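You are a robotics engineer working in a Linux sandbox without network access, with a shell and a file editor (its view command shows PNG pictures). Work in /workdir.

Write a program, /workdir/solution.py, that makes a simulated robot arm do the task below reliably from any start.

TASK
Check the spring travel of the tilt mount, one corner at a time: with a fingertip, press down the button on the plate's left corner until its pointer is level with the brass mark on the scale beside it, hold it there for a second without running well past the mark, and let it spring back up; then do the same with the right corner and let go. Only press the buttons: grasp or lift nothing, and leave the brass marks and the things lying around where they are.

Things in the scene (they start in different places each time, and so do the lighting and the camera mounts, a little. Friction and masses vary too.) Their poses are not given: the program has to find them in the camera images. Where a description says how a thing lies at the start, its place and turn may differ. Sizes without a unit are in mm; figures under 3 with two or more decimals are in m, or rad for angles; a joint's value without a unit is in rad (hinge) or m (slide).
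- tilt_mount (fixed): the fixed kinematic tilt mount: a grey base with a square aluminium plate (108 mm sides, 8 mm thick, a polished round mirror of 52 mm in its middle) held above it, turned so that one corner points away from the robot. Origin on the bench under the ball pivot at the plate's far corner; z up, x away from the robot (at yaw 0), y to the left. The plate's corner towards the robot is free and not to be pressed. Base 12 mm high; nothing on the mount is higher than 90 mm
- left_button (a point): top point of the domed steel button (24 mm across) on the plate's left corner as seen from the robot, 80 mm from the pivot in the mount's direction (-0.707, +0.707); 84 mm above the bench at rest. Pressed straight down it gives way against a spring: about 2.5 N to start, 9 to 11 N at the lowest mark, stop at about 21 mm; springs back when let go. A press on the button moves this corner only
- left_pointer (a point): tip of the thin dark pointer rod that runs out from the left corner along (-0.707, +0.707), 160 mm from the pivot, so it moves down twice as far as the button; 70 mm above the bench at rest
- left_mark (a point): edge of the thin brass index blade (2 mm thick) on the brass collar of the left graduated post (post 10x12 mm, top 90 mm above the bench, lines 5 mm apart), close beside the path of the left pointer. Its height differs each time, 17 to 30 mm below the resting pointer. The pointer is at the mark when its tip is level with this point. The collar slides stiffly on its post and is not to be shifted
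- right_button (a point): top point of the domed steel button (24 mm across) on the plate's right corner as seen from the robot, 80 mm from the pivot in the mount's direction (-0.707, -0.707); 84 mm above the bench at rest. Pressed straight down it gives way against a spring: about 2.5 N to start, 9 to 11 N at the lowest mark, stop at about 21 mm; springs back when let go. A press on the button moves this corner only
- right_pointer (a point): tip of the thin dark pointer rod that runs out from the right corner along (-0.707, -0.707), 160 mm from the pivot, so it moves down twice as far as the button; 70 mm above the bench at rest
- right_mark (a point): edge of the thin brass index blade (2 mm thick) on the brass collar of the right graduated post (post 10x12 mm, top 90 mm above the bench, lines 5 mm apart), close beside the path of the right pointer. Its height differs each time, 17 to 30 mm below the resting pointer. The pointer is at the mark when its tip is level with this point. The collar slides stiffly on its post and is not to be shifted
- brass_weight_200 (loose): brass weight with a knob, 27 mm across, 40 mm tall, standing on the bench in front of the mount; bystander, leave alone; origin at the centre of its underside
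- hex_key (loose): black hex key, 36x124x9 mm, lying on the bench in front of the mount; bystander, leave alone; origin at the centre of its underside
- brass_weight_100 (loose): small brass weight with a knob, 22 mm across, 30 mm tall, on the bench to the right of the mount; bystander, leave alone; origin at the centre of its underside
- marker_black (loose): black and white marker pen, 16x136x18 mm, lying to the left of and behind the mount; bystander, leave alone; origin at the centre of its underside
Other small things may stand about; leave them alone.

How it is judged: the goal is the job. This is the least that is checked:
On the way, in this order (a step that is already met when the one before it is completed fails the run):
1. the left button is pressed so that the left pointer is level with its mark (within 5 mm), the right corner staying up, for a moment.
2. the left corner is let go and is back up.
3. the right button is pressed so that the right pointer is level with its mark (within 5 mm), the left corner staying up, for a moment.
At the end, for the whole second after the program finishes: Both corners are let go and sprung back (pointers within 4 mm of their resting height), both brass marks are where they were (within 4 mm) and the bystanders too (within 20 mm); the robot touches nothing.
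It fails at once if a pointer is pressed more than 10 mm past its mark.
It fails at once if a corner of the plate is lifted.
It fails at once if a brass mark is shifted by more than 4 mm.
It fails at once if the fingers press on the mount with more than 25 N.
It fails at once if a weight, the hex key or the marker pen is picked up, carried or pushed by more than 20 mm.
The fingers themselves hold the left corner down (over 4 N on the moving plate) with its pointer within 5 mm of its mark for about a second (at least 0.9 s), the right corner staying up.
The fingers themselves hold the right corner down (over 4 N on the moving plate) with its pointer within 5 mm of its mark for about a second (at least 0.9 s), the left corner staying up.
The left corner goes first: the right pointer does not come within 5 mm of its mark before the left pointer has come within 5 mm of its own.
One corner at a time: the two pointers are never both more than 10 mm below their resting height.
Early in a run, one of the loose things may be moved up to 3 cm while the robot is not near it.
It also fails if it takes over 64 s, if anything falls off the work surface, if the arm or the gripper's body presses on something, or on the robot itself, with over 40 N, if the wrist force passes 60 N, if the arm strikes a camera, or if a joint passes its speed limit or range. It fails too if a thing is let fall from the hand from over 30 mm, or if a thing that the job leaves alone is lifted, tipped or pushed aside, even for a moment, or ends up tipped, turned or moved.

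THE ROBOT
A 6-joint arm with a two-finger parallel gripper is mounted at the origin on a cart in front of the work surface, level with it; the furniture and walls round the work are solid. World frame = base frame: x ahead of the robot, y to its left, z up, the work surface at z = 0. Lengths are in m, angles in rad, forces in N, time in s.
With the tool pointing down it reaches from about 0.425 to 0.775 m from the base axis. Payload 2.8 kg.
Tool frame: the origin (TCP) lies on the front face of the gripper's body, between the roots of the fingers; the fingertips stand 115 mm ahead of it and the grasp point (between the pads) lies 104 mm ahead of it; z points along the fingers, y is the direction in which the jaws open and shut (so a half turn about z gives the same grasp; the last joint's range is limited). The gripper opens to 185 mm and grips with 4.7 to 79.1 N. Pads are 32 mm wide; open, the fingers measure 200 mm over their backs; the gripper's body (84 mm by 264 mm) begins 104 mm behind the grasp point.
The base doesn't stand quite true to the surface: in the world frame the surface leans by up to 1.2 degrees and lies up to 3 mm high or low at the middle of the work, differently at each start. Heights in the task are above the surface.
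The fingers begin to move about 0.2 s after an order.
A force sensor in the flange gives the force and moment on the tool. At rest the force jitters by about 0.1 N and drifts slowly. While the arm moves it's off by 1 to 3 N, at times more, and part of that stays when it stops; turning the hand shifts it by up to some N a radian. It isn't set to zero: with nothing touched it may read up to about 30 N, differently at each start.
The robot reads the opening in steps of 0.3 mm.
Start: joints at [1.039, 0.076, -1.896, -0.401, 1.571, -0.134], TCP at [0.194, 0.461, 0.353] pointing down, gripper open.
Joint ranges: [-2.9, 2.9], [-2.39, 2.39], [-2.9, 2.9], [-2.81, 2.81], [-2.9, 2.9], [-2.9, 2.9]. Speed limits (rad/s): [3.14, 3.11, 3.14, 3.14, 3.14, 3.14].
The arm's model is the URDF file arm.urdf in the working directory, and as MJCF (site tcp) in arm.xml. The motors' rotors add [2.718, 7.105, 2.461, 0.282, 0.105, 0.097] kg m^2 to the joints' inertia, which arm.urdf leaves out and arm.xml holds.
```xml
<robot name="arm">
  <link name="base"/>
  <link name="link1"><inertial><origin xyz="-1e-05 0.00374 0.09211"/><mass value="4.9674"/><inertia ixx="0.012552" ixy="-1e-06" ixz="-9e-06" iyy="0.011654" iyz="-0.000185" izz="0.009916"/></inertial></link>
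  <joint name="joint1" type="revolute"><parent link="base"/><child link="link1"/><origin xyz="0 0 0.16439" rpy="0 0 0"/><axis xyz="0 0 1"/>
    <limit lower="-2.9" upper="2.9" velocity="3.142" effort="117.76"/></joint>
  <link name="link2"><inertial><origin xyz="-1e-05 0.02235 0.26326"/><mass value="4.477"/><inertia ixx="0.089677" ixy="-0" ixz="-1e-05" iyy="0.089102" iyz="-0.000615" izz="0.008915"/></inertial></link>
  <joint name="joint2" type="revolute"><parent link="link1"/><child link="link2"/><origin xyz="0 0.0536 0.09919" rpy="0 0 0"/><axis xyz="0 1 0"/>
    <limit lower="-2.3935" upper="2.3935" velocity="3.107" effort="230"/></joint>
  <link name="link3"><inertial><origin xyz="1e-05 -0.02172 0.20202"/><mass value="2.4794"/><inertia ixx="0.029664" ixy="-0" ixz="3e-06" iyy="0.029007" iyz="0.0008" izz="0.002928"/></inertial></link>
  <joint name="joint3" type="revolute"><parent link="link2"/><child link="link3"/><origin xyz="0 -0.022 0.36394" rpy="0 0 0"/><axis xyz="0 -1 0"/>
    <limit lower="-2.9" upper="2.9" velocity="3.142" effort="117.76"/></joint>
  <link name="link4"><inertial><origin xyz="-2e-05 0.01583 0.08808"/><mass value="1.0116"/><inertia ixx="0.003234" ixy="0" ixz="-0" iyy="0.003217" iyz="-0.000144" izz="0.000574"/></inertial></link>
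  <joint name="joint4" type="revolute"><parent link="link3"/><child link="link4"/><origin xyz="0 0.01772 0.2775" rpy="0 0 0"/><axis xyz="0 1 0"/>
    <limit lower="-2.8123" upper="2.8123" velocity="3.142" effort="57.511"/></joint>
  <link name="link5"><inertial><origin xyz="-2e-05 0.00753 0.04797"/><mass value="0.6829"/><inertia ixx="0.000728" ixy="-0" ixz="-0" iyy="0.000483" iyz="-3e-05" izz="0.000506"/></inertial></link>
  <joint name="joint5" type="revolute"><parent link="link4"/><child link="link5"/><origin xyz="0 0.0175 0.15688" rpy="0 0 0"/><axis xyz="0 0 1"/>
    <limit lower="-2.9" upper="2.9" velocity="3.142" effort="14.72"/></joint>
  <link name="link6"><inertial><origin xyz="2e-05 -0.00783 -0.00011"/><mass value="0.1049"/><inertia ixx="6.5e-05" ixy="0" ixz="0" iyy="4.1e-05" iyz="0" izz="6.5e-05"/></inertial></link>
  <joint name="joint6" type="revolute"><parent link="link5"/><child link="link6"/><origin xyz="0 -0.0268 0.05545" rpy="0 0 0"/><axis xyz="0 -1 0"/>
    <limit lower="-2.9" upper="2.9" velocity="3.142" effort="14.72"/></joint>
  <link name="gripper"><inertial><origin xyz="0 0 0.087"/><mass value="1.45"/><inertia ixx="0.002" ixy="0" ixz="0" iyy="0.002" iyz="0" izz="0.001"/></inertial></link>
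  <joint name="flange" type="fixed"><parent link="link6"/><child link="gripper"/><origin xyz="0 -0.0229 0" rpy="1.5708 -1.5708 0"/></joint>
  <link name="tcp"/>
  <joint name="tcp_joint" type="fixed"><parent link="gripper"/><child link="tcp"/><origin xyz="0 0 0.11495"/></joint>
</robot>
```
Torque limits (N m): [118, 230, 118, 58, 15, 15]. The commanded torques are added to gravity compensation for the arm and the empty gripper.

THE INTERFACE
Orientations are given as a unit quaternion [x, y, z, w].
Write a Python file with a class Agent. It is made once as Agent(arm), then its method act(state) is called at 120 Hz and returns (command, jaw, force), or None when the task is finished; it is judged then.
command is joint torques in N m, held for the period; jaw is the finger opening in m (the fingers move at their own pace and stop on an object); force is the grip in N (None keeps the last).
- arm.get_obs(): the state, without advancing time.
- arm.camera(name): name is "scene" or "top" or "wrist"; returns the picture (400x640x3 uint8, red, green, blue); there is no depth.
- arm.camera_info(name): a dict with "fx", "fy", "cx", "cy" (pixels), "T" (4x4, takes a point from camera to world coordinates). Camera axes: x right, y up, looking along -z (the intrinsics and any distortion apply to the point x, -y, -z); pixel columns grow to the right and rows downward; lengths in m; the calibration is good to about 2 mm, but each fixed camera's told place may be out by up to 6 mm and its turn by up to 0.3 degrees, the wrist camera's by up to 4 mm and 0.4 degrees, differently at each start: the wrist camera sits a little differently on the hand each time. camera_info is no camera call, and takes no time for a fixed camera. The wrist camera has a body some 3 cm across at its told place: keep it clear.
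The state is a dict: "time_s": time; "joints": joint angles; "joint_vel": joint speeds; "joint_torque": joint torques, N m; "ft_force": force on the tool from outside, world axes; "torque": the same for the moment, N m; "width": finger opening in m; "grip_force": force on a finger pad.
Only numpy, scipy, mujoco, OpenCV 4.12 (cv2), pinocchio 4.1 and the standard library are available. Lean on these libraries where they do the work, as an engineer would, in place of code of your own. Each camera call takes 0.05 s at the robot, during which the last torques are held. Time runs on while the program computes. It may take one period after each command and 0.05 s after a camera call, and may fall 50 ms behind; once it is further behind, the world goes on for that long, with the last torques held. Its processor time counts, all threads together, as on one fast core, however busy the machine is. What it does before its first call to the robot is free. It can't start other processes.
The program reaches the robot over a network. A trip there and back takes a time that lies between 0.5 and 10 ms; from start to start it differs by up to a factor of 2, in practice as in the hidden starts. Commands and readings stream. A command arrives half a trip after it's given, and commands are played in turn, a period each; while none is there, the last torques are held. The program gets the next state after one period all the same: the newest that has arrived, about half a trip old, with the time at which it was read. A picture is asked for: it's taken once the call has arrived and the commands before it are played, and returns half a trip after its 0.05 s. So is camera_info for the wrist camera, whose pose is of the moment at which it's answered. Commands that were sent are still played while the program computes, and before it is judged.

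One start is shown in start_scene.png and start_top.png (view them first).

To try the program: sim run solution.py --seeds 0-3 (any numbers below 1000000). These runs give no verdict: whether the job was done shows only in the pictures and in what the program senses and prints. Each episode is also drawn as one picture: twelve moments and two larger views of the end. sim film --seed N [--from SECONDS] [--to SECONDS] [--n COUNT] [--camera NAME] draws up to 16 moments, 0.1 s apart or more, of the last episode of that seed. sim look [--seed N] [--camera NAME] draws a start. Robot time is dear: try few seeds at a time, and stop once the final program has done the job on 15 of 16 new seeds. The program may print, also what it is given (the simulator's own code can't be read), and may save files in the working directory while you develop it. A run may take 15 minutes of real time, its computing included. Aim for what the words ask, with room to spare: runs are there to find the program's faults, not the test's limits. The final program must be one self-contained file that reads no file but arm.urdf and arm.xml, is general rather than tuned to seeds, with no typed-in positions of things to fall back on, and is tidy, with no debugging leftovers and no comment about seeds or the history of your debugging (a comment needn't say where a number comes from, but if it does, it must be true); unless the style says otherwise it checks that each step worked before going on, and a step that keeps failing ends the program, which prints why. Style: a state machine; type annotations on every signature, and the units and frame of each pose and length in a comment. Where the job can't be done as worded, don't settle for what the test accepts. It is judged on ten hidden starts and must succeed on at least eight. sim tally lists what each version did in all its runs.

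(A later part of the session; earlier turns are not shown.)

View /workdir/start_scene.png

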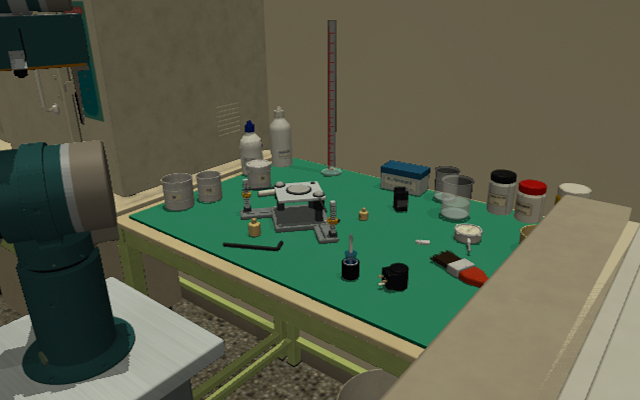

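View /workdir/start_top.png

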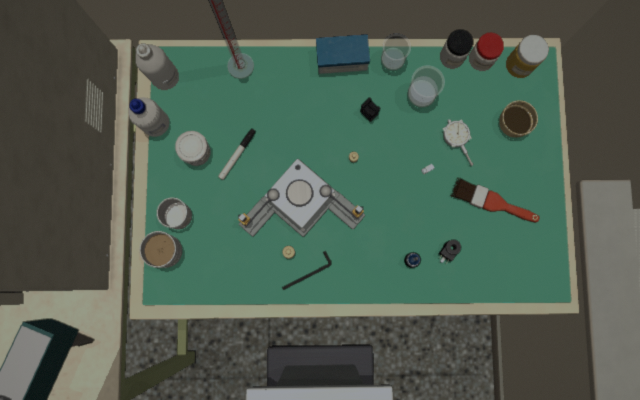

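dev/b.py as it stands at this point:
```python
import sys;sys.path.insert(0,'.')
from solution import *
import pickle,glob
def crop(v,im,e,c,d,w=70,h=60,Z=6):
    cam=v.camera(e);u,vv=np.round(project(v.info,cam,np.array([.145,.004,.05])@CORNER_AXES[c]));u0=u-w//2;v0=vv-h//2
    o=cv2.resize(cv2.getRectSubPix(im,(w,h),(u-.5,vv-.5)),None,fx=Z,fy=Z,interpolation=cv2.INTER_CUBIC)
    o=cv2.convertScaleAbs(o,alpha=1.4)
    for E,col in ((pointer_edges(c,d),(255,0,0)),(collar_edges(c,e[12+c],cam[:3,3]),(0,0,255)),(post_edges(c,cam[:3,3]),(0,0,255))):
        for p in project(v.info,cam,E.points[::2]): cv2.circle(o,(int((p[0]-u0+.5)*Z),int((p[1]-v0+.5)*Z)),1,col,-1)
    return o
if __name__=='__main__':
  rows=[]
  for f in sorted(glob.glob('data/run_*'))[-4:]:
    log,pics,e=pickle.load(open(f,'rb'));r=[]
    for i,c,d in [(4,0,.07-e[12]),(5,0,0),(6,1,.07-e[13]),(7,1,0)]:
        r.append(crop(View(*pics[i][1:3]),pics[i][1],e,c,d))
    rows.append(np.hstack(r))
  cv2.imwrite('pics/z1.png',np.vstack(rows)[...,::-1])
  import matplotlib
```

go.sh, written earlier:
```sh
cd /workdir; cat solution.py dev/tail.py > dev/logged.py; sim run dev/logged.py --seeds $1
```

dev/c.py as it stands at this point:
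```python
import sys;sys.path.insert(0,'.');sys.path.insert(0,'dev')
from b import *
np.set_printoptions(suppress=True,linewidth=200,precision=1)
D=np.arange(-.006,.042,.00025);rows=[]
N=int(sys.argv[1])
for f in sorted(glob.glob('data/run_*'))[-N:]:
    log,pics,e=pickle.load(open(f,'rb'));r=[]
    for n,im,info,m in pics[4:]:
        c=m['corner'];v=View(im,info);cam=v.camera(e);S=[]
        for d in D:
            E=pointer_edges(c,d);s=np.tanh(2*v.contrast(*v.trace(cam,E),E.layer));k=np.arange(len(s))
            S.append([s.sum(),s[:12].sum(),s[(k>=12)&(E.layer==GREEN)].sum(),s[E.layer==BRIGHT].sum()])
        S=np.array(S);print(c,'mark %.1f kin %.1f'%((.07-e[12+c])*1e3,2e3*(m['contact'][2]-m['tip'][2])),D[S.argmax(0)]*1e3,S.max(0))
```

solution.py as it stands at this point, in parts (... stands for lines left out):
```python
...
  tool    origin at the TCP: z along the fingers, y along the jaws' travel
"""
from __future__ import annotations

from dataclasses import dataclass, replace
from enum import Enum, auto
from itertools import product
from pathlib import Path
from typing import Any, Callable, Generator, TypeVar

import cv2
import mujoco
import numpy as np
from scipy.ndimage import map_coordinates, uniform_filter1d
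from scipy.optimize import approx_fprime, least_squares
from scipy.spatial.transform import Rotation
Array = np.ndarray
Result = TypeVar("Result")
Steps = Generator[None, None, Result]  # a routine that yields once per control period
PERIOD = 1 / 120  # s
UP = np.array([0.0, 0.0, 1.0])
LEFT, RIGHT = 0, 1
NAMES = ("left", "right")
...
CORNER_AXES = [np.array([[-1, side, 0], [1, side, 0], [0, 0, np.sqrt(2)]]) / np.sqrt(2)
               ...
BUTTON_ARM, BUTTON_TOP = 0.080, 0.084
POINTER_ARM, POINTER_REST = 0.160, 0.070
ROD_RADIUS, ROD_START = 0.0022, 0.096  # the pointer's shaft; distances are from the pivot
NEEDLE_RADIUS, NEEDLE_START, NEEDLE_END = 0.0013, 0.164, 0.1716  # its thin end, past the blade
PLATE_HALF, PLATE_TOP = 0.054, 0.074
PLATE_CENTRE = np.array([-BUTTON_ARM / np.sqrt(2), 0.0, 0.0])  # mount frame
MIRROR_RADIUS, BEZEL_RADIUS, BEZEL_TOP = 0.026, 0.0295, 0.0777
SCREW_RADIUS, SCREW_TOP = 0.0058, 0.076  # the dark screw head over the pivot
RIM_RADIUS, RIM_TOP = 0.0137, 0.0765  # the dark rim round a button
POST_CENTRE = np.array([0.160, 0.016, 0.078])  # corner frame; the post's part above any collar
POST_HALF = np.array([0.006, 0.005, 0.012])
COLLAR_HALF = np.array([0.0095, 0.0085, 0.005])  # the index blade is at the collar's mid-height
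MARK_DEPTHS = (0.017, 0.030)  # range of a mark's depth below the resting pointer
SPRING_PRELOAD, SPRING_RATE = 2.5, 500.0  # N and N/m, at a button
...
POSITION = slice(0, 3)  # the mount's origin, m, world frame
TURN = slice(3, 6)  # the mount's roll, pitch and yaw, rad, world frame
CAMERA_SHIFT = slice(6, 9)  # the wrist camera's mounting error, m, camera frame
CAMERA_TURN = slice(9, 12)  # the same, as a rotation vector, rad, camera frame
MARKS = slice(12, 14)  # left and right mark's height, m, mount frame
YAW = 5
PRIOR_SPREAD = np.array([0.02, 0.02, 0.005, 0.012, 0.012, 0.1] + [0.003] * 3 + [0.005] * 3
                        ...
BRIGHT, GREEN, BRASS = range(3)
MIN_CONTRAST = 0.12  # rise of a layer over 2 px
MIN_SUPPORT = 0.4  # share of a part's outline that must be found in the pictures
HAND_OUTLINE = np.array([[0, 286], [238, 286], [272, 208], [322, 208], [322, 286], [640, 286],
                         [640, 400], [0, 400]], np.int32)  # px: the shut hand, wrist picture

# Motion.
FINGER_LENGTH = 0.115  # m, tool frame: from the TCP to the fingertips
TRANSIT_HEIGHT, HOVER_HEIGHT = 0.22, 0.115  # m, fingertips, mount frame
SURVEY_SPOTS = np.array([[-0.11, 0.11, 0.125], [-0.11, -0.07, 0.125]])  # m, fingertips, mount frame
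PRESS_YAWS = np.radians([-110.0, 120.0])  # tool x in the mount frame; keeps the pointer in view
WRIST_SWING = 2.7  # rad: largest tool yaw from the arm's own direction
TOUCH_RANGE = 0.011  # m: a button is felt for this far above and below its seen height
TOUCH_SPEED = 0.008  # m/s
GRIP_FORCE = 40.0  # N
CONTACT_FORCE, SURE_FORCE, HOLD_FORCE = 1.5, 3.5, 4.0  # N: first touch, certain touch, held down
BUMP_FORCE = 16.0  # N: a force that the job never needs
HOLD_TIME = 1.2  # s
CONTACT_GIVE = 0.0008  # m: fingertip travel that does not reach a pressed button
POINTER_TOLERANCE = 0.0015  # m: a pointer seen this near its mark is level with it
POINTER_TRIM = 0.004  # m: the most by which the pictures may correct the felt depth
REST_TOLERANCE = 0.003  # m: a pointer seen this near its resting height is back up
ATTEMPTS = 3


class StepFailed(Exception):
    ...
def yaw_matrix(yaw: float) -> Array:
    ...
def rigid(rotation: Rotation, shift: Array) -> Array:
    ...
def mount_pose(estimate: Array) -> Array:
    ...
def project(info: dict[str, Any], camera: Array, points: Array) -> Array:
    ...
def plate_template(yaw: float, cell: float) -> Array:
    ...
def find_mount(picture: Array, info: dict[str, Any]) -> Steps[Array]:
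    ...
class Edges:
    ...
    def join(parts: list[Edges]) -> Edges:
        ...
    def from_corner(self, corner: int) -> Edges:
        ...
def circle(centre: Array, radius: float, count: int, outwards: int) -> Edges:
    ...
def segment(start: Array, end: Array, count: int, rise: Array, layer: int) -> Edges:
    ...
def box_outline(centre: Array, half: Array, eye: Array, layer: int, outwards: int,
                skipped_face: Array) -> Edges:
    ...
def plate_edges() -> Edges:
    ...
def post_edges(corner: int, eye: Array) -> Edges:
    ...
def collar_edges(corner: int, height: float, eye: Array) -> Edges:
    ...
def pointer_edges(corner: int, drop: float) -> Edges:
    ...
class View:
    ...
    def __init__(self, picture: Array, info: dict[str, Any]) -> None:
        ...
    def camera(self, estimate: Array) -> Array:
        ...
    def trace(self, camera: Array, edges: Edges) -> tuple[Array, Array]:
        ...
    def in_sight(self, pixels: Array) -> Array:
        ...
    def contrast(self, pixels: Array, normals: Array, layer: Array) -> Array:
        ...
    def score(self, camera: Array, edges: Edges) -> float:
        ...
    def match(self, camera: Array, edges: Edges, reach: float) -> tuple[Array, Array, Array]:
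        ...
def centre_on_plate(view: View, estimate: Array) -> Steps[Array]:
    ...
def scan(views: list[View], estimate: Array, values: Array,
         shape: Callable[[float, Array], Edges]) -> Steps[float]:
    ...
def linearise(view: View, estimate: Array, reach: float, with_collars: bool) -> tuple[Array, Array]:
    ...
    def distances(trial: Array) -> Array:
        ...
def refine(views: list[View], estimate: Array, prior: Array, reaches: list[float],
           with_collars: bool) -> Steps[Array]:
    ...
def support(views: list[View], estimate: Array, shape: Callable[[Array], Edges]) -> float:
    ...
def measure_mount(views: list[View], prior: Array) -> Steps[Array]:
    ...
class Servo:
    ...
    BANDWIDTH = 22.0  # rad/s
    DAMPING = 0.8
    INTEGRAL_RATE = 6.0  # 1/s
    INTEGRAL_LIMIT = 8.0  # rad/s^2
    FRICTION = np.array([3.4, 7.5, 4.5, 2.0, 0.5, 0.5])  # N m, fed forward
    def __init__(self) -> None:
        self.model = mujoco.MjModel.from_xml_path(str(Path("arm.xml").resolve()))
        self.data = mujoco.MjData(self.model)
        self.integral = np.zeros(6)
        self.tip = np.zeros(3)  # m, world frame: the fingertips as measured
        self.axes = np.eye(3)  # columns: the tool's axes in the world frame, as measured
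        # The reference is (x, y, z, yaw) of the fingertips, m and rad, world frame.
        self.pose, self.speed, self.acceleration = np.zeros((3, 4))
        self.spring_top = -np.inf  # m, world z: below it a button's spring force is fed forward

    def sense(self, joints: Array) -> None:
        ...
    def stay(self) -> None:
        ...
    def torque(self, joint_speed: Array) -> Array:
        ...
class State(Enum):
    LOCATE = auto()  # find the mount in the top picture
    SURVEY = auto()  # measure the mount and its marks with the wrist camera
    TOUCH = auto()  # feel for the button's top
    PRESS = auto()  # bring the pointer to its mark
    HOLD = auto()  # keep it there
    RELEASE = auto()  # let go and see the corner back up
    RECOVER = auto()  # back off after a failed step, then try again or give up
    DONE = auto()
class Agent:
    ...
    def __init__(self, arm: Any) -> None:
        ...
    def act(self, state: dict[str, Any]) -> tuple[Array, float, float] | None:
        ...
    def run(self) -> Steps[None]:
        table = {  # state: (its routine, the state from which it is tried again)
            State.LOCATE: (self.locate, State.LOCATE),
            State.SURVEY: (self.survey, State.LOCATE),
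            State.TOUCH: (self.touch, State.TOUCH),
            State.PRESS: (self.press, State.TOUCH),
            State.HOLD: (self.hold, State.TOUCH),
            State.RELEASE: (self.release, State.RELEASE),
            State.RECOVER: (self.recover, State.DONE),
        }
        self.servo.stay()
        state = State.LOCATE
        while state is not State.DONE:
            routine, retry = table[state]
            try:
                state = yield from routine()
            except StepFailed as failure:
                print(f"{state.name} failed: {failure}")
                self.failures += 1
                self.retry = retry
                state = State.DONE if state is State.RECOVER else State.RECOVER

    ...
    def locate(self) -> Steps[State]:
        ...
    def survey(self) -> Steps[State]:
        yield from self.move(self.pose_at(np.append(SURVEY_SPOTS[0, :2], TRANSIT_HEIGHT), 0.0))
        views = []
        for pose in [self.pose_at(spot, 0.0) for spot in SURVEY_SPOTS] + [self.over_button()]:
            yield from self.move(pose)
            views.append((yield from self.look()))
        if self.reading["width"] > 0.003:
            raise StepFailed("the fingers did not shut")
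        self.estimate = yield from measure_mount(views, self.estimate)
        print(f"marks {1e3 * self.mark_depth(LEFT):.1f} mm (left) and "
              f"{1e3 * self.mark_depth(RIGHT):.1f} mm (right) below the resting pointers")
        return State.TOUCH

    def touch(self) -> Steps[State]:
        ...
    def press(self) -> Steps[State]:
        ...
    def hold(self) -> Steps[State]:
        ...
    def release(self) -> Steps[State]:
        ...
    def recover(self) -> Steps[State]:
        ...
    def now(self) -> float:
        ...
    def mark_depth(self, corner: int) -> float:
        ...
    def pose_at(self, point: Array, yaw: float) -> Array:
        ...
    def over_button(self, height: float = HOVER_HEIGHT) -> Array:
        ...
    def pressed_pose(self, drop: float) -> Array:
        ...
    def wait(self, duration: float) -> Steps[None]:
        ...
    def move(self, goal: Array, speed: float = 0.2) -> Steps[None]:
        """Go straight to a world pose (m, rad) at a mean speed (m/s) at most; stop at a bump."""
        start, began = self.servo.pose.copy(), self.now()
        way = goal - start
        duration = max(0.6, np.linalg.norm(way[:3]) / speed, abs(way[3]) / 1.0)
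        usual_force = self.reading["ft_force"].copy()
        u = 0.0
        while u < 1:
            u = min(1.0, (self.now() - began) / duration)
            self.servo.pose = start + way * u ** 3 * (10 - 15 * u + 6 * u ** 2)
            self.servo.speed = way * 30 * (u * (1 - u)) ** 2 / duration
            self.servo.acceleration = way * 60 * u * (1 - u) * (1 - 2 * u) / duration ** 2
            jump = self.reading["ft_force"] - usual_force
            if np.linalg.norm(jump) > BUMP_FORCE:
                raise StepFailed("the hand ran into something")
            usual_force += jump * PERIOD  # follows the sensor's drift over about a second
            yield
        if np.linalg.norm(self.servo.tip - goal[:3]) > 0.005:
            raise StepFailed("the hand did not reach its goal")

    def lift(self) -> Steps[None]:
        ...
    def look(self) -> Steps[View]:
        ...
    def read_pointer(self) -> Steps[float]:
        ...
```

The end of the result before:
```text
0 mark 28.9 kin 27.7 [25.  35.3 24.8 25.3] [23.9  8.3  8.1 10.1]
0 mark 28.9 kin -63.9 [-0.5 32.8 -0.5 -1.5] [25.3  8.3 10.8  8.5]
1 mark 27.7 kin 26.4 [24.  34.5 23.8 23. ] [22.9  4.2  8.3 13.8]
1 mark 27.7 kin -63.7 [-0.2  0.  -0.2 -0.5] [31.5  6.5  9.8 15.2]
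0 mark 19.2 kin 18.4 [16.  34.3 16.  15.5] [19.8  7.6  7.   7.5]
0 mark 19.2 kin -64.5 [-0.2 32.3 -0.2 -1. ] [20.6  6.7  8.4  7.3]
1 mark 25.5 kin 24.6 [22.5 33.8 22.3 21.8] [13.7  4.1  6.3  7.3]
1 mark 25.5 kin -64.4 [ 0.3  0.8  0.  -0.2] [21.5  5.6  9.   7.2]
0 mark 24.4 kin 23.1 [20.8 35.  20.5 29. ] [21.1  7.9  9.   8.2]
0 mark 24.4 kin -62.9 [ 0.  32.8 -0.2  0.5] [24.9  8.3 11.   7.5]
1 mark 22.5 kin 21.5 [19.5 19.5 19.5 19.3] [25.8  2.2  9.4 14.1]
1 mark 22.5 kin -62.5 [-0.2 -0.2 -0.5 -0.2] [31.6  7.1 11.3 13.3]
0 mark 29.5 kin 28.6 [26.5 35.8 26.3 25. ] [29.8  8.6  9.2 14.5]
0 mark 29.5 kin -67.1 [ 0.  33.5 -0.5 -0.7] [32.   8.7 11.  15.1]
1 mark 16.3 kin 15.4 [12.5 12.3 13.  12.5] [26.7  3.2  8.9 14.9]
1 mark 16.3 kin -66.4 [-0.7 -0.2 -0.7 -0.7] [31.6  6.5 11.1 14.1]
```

```bash
cd /workdir; python - <<'E'
s=open('solution.py').read()
def rep(a,b):
    global s
    assert s.count(a)==1,a
    s=s.replace(a,b)
rep("CONTACT_GIVE = 0.0008","CONTACT_GIVE = 0.0011")
rep("WRIST_SWING = 2.7","WRIST_SWING = 2.6")
rep("(self.survey, State.LOCATE)","(self.survey, State.SURVEY)")
rep("""        yield from self.move(self.pose_at(np.append(SURVEY_SPOTS[0, :2], TRANSIT_HEIGHT), 0.0))
""","""        spots = SURVEY_SPOTS + [0.015 * self.failures, 0.0, 0.0]  # a new try takes new views
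        yield from self.move(self.pose_at(np.append(spots[0, :2], TRANSIT_HEIGHT), 0.0))
""")
rep("for spot in SURVEY_SPOTS]","for spot in spots]")
rep("""        usual_force = self.reading["ft_force"].copy()
""","""        usual_force = self.reading["ft_force"] @ self.servo.axes  # N, tool frame
""")
rep("""jump = self.reading["ft_force"] - usual_force""","""jump = self.reading["ft_force"] @ self.servo.axes - usual_force""")
rep("jump * PERIOD  # follows the sensor's drift over about a second","jump * PERIOD / DRIFT_TIME")
rep("BUMP_FORCE = 16.0  # N: a force that the job never needs\n","BUMP_FORCE = 16.0  # N: a sudden force that the job never needs\nDRIFT_TIME = 0.4  # s: slower changes of force are not taken for a bump\n")
open('solution.py','w').write(s)
E
bash dev/go.sh 2-5; python dev/b.py 2>/dev/null; python dev/c.py 4
```

View /workdir/pics/z1.png

```text
seed 2: ran (32.31 s)
  peaks (forces smoothed over 0.04 s; joint_speed as a share of its limit): {'wrist_N': 8.68, 'joint_speed': 0.67}
  printed:
    marks 24.4 mm (left) and 22.4 mm (right) below the resting pointers
    left pointer seen +0.4 mm above its mark
    left corner held with 8.7 N
    left corner is back up
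    right pointer seen +0.8 mm above its mark
    right corner held with 8.0 N
    right corner is back up
    /workdir/data/run_1799223341388.pkl [627.9, -134.4, -2.2, 15.8, 1.9, -286.4, -0.4, 3.4, 1.2, -1.1, 3.2, 2.8, 45.6, 47.6]
seed 3: ran (32.44 s)
  peaks (forces smoothed over 0.04 s; joint_speed as a share of its limit): {'wrist_N': 9.88, 'joint_speed': 0.68}
  printed:
    marks 29.4 mm (left) and 16.2 mm (right) below the resting pointers
    left pointer seen +0.6 mm above its mark
    left corner held with 9.6 N
    left corner is back up
    right pointer seen -0.2 mm above its mark
    right corner held with 7.0 N
    right corner is back up
    /workdir/data/run_1799223341930.pkl [560.1, -52.4, -0.6, 7.2, -17.2, 57.5, -0.4, 0.4, 0.3, 0.1, -1.3, -1.7, 40.6, 53.8]
seed 4: ran (30.69 s)
  peaks (forces smoothed over 0.04 s; joint_speed as a share of its limit): {'wrist_N': 7.79, 'joint_speed': 0.66}
  printed:
    marks 20.0 mm (left) and 16.8 mm (right) below the resting pointers
    left pointer seen +0.0 mm above its mark
    left corner held with 7.5 N
    left corner is back up
    right pointer seen +0.0 mm above its mark
    right corner held with 7.0 N
    right corner is back up
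    /workdir/data/run_1799223337646.pkl [662.3, 1.0, -1.2, -5.6, 16.5, -293.2, -0.2, 0.0, 0.7, -1.3, 0.2, -4.5, 50.0, 53.2]
seed 5: ran (32.12 s)
  peaks (forces smoothed over 0.04 s; joint_speed as a share of its limit): {'wrist_N': 9.12, 'joint_speed': 0.66}
  printed:
    marks 21.8 mm (left) and 25.4 mm (right) below the resting pointers
    left pointer seen +0.6 mm above its mark
    left corner held with 8.0 N
    left corner is back up
    right pointer seen +1.0 mm above its mark
    right corner held with 8.8 N
    right corner is back up
    /workdir/data/run_1799223340449.pkl [696.1, -58.0, -2.4, 17.3, 6.8, -149.8, -1.2, -1.9, 0.4, -2.8, 0.6, 2.5, 48.2, 44.6]
seed 2 drawn, picture: /workdir/pics/film_16_2.png
seed 3 drawn, picture: /workdir/pics/film_16_3.png
seed 4 drawn, picture: /workdir/pics/film_16_4.png
seed 5 drawn, picture: /workdir/pics/film_16_5.png
4 run
0 mark 20.0 kin 22.0 [20.3 35.  19.8 18.8] [24.3  8.2 10.2  8.3]
0 mark 20.0 kin -58.6 [ 0.  33.  -0.2  0. ] [26.2  8.3 10.4  9.5]
1 mark 16.8 kin 18.8 [16.8 37.  16.3 17. ] [21.6  7.8  9.9  6.6]
1 mark 16.8 kin -58.3 [-0.2 35.3 -0.5 -0.5] [18.6  8.1  9.9  4. ]
0 mark 21.8 kin 23.5 [21.  34.5 21.  21. ] [27.9  8.  10.  11.6]
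0 mark 21.8 kin -61.9 [-0.2 32.3 -0.5 -0.7] [26.5  8.3 10.8  9.1]
1 mark 25.4 kin 27.0 [24.3 37.8 24.3 33.3] [20.8  8.8 10.8  4.8]
1 mark 25.4 kin -61.7 [-0.5 35.8 -1.  13.3] [19.8  8.8 11.6  4.4]
0 mark 24.4 kin 26.0 [24.3 34.8 24.  25.3] [25.3  8.1 10.6  8.1]
0 mark 24.4 kin -62.9 [ 0.  32.5 -0.2 -0.7] [24.2  8.2 10.8  7.7]
1 mark 22.4 kin 24.2 [21.5 37.8 21.5 21.8] [20.4  8.2 10.7  3.9]
1 mark 22.4 kin -62.6 [-1.5 35.5 -1.2 -3.2] [21.9  8.4 11.4  4.4]
0 mark 29.4 kin 31.1 [28.8 35.8 28.3 27.3] [27.4  8.4  8.1 13.8]
0 mark 29.4 kin -67.3 [ 0.  33.3 -0.5 -0.2] [32.2  8.6 11.3 14.8]
1 mark 16.2 kin 18.4 [16.5 37.3 16.  15.5] [22.6  7.5 10.6  6.8]
1 mark 16.2 kin -66.8 [-0.7 35.8 -1.  -2.2] [20.7  7.3 10.6  4.8]
```

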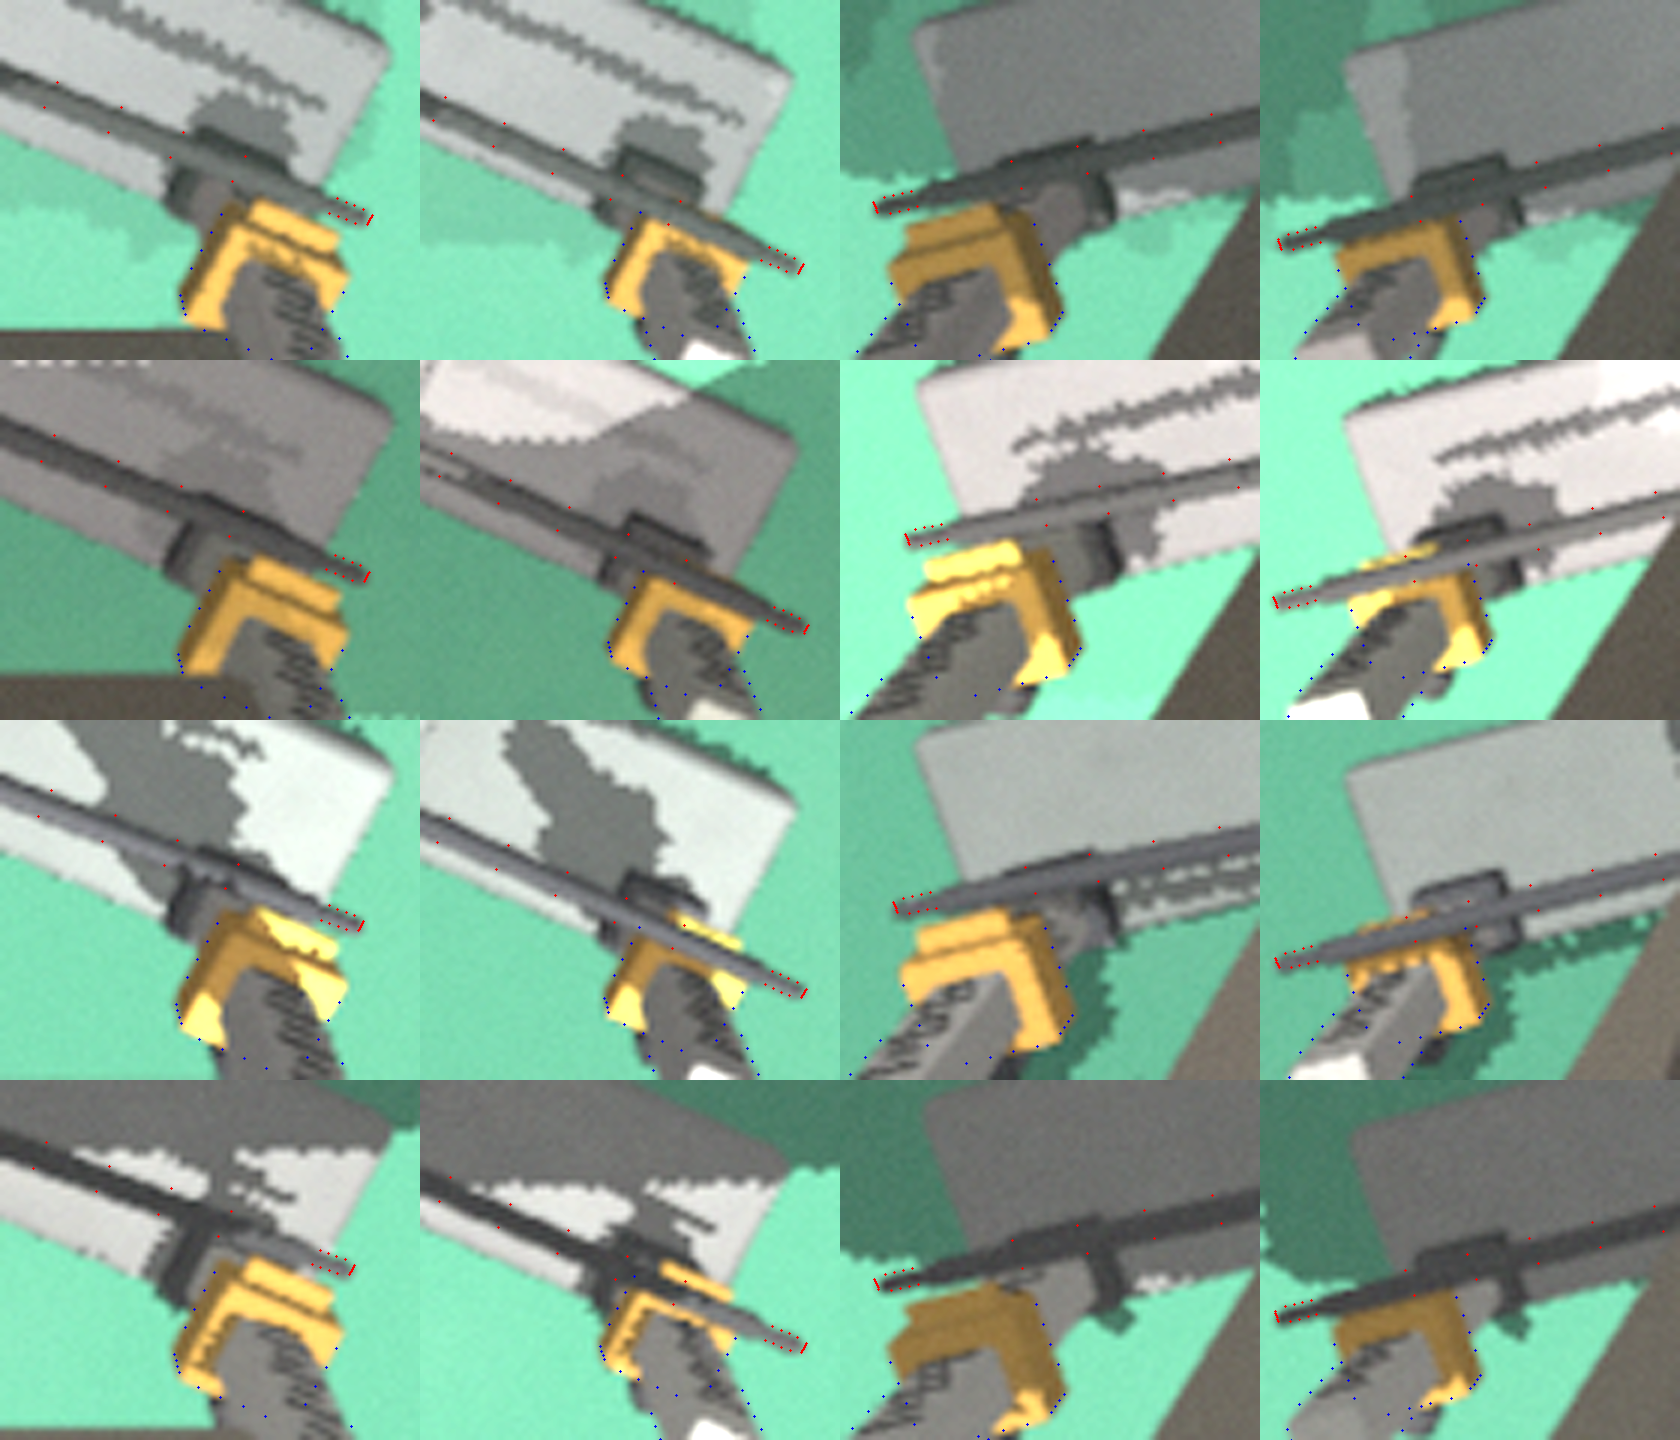

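```bash
cd /workdir; python - <<'E'
s=open('solution.py').read()
s=s.replace('from pathlib import Path\n','').replace('str(Path("arm.xml").resolve())','"arm.xml"')
open('solution.py','w').write(s)
E
cat > dev/e.py <<'E'
import sys;sys.path.insert(0,'.');sys.path.insert(0,'dev')
from b import *
np.set_printoptions(suppress=True,linewidth=200,precision=2)
def run(g):
    while True:
        try: next(g)
        except StopIteration as e: return e.value
D=np.arange(-.006,.042,.0004);rng=np.random.default_rng(0)
for f in sorted(glob.glob('data/run_*')):
    log,pics,e=pickle.load(open(f,'rb'));V=[View(*p[1:3]) for p in pics[1:4]];p0=pics[1][3]['est']
    print('coarse err',(p0-e)[[0,1,5]]*1e3,'support',np.array([support(V,e,lambda _:plate_edges())]+[support(V,e,lambda y:collar_edges(c,e[12+c],y)) for c in (0,1)]),'maxtick',log[1:,10].max().round(3),'maxtrack',abs(log[:,1:4]-log[:,4:7]).max().round(4))
    o=[]
    for n,im,info,m in pics[4:]:
        v=View(im,info);cam=v.camera(e);S=np.array([v.score(cam,pointer_edges(m['corner'],d)) for d in D]);o.append(S[abs(D-D[S.argmax()])>.005].max()/S.max())
    w=[]
    for k in range(6):
        p=p0.copy();p[:2]+=rng.uniform(-.01,.01,2);p[5]+=rng.uniform(-.04,.04)
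        try: w.append(abs(run(measure_mount(V,p))-e)[[0,1,12,13]].max()*1e3)
        except StepFailed as x: w.append(99);print(x)
    print('   second peak',np.array(o),'perturbed',np.array(w))
E
python dev/e.py; awk 'length>100{print FILENAME": "FNR": "length}' solution.py; sed -n '/^class Agent/,$p' solution.py
```

View /workdir/pics/film_16_2.png

```text
coarse err [  4.82  -2.4  -27.98] support [0.99 0.73 0.76] maxtick 0.022 maxtrack 0.0019
   second peak [0.47 0.32 0.06 0.36] perturbed [0.04 0.04 0.04 0.02 0.04 0.12]
coarse err [-3.28  7.67  0.99] support [0.96 0.8  0.76] maxtick 0.021 maxtrack 0.0021
   second peak [0.31 0.33 0.31 0.23] perturbed [0.04 0.02 0.01 0.03 0.01 0.05]
coarse err [ 4.82  1.73 24.62] support [0.96 0.77 0.79] maxtick 0.019 maxtrack 0.002
   second peak [0.34 0.3  0.01 0.21] perturbed [0.03 0.03 0.02 0.04 0.04 0.08]
coarse err [-1.56 -4.62 -5.21] support [0.98 0.75 0.81] maxtick 0.02 maxtrack 0.002
   second peak [0.24 0.37 0.01 0.19] perturbed [0.03 0.03 0.03 0.02 0.05 0.03]
coarse err [ -4.48  -0.5  -20.96] support [0.97 0.75 0.8 ] maxtick 0.018 maxtrack 0.0019
   second peak [0.09 0.29 0.21 0.34] perturbed [0.07 0.09 0.06 0.03 0.01 0.01]
coarse err [-2.27 -2.89 -7.25] support [0.96 0.74 0.76] maxtick 0.019 maxtrack 0.0019
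   second peak [0.22 0.28 0.44 0.43] perturbed [0.04 0.06 0.06 0.07 0.05 0.04]
coarse err [ 4.78  1.75 24.58] support [0.96 0.77 0.78] maxtick 0.02 maxtrack 0.002
   second peak [0.55 0.31 0.21 0.3 ] perturbed [0.01 0.02 0.07 0.03 0.02 0.02]
coarse err [-1.58 -4.62 -5.09] support [0.98 0.75 0.81] maxtick 0.013 maxtrack 0.0015
   second peak [0.35 0.37 0.22 0.31] perturbed [0.03 0.06 0.03 0.05 0.02 0.04]
solution.py: 169: 101
solution.py: 189: 102
solution.py: 298: 103
solution.py: 332: 101
solution.py: 371: 101
solution.py: 437: 101
solution.py: 528: 105
solution.py: 567: 101
class Agent:
    """The state machine. Each state is a routine that returns the next state."""

    def __init__(self, arm: Any) -> None:
        cv2.setNumThreads(1)
        self.arm = arm
        self.servo = Servo()
        self.reading: dict[str, Any] = {}
        self.estimate = np.zeros(len(PRIOR_SPREAD))
        self.corner = LEFT
        self.contact = np.zeros(4)  # fingertips on the resting button: m and rad, world frame
        self.free_force = np.zeros(3)  # N, world frame: the sensor's reading with nothing touched
        self.failures = 0
        self.retry = State.LOCATE
        self.machine = self.run()

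    def act(self, state: dict[str, Any]) -> tuple[Array, float, float] | None:
        self.reading = state
        self.servo.sense(state["joints"])
        if next(self.machine, State.DONE) is State.DONE:
            return None
        return self.servo.torque(state["joint_vel"]), 0.0, GRIP_FORCE

    def run(self) -> Steps[None]:
        table = {  # state: (its routine, the state from which it is tried again)
            State.LOCATE: (self.locate, State.LOCATE),
            State.SURVEY: (self.survey, State.SURVEY),
            State.TOUCH: (self.touch, State.TOUCH),
            State.PRESS: (self.press, State.TOUCH),
            State.HOLD: (self.hold, State.TOUCH),
            State.RELEASE: (self.release, State.RELEASE),
            State.RECOVER: (self.recover, State.DONE),
        }
        self.servo.stay()
        state = State.LOCATE
        while state is not State.DONE:
            routine, retry = table[state]
            try:
                state = yield from routine()
            except StepFailed as failure:
                print(f"{state.name} failed: {failure}")
                self.failures += 1
                self.retry = retry
                state = State.DONE if state is State.RECOVER else State.RECOVER

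    # States.

    def locate(self) -> Steps[State]:
        self.estimate = yield from find_mount(self.arm.camera("top"), self.arm.camera_info("top"))
        return State.SURVEY

    def survey(self) -> Steps[State]:
        spots = SURVEY_SPOTS + [0.015 * self.failures, 0.0, 0.0]  # a new try takes new views
        yield from self.move(self.pose_at(np.append(spots[0, :2], TRANSIT_HEIGHT), 0.0))
        views = []
        for pose in [self.pose_at(spot, 0.0) for spot in spots] + [self.over_button()]:
            yield from self.move(pose)
            views.append((yield from self.look()))
        if self.reading["width"] > 0.003:
            raise StepFailed("the fingers did not shut")
        self.estimate = yield from measure_mount(views, self.estimate)
        print(f"marks {1e3 * self.mark_depth(LEFT):.1f} mm (left) and "
              f"{1e3 * self.mark_depth(RIGHT):.1f} mm (right) below the resting pointers")
        return State.TOUCH

    def touch(self) -> Steps[State]:
        yield from self.move(self.over_button())
        start = self.over_button(BUTTON_TOP + TOUCH_RANGE)
        yield from self.move(start)
        yield from self.wait(0.3)
        began, heights, forces = self.now(), [], []
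        self.servo.speed = np.append(-TOUCH_SPEED * UP, 0.0)
        free_samples = round(0.5 / PERIOD)
        while len(forces) <= free_samples or (np.mean(forces[-6:], 0) - self.free_force)[2] < SURE_FORCE:
            self.servo.pose = start + self.servo.speed * (self.now() - began)
            if start[2] - self.servo.pose[2] > 2 * TOUCH_RANGE:
                raise StepFailed(f"the {NAMES[self.corner]} button was not felt")
            heights.append(self.servo.tip[2])
            forces.append(self.reading["ft_force"].copy())
            self.free_force = np.median(forces[:free_samples], 0)
            yield
        pushes = uniform_filter1d((np.array(forces) - self.free_force)[:, 2], 5)
        self.contact = start.copy()
        self.contact[2] = heights[np.flatnonzero(pushes < CONTACT_FORCE)[-1]]
        self.servo.spring_top = self.contact[2]
        return State.PRESS

    def press(self) -> Steps[State]:
        depth, trim = self.mark_depth(self.corner), 0.0  # m, at the pointer
        for _ in range(ATTEMPTS):
            yield from self.move(self.pressed_pose(depth + trim), speed=0.012)
            short = depth - (yield from self.read_pointer())
            print(f"{NAMES[self.corner]} pointer seen {1e3 * short:+.1f} mm above its mark")
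            if abs(short) <= POINTER_TOLERANCE:
                return State.HOLD
            trim = np.clip(trim + short, -POINTER_TRIM, POINTER_TRIM)
        raise StepFailed(f"the {NAMES[self.corner]} pointer does not come level with its mark")

    def hold(self) -> Steps[State]:
        began, pushes = self.now(), []
        while self.now() - began < HOLD_TIME:
            pushes.append(self.reading["ft_force"][2] - self.free_force[2])
            yield
        if uniform_filter1d(pushes, 12).min() < HOLD_FORCE:
            raise StepFailed(f"the {NAMES[self.corner]} button did not stay under the fingers")
        print(f"{NAMES[self.corner]} corner held with {np.mean(pushes):.1f} N")
        return State.RELEASE

    def release(self) -> Steps[State]:
        yield from self.lift()
        drop = yield from self.read_pointer()
        if abs(drop) > REST_TOLERANCE:
            raise StepFailed(f"the {NAMES[self.corner]} pointer is {1e3 * drop:.1f} mm off its rest")
        print(f"{NAMES[self.corner]} corner is back up")
        if self.corner == RIGHT:
            return State.DONE
        self.corner = RIGHT
        return State.TOUCH

    def recover(self) -> Steps[State]:
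        self.servo.stay()
        yield from self.lift()
        if self.failures < ATTEMPTS:
            return self.retry
        print(f"giving up after {self.failures} failed steps")
        return State.DONE

    # Helpers.

    def now(self) -> float:
        return self.reading["time_s"]

    def mark_depth(self, corner: int) -> float:
        """Depth (m) of a mark below its resting pointer."""
        return POINTER_REST - self.estimate[MARKS][corner]

    def pose_at(self, point: Array, yaw: float) -> Array:
        """World pose (x, y, z, yaw) for a fingertip point (m) and tool yaw (rad), mount frame."""
        x, y, z, _ = mount_pose(self.estimate) @ np.append(point, 1.0)
        bearing = np.arctan2(y, x)
        yaw = np.clip(self.estimate[YAW] + yaw, bearing - WRIST_SWING, bearing + WRIST_SWING)
        return np.array([x, y, z, yaw])

    def over_button(self, height: float = HOVER_HEIGHT) -> Array:
        """World pose (m, rad) over the current button at a height (m) above the bench."""
        point = BUTTON_ARM * CORNER_AXES[self.corner][0] + height * UP
        return self.pose_at(point, PRESS_YAWS[self.corner])

    def pressed_pose(self, drop: float) -> Array:
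        """World pose (m, rad) that lowers the pointer by drop (m), rolling on the button."""
        travel = drop * BUTTON_ARM / POINTER_ARM
        roll = (BUTTON_TOP - POINTER_REST - travel / 2) * travel / BUTTON_ARM
        outwards = mount_pose(self.estimate)[:3, :3] @ CORNER_AXES[self.corner][0]
        return self.contact + np.append(roll * outwards - (travel + CONTACT_GIVE) * UP, 0.0)

    def wait(self, duration: float) -> Steps[None]:
        """Let duration (s) pass."""
        began = self.now()
        while self.now() - began < duration:
            yield

    def move(self, goal: Array, speed: float = 0.2) -> Steps[None]:
        """Go straight to a world pose (m, rad) at a mean speed (m/s) at most; stop at a bump."""
        start, began = self.servo.pose.copy(), self.now()
        way = goal - start
        duration = max(0.6, np.linalg.norm(way[:3]) / speed, abs(way[3]) / 1.0)
        usual_force = self.reading["ft_force"] @ self.servo.axes  # N, tool frame
        u = 0.0
        while u < 1:
            u = min(1.0, (self.now() - began) / duration)
            self.servo.pose = start + way * u ** 3 * (10 - 15 * u + 6 * u ** 2)
            self.servo.speed = way * 30 * (u * (1 - u)) ** 2 / duration
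            self.servo.acceleration = way * 60 * u * (1 - u) * (1 - 2 * u) / duration ** 2
            jump = self.reading["ft_force"] @ self.servo.axes - usual_force
            if np.linalg.norm(jump) > BUMP_FORCE:
                raise StepFailed("the hand ran into something")
            usual_force += jump * PERIOD / DRIFT_TIME
            yield
        if np.linalg.norm(self.servo.tip - goal[:3]) > 0.005:
            raise StepFailed("the hand did not reach its goal")

    def lift(self) -> Steps[None]:
        """Rise straight up, off any button, to the hovering height."""
        clear = self.servo.pose.copy()
        clear[2] = max(clear[2], self.over_button()[2])
        yield from self.move(clear, speed=0.03)
        self.servo.spring_top = -np.inf

    def look(self) -> Steps[View]:
        """A wrist picture, once the arm has settled."""
        yield from self.wait(0.25)
        view = View(self.arm.camera("wrist"), self.arm.camera_info("wrist"))
        yield
        return view

    def read_pointer(self) -> Steps[float]:
        """How far (m) the current pointer is seen below its resting height."""
        view = yield from self.look()
        drops = np.arange(-0.006, 0.042, 0.0004)
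        return (yield from scan([view], self.estimate, drops,
                                lambda drop, _: pointer_edges(self.corner, drop)))
```

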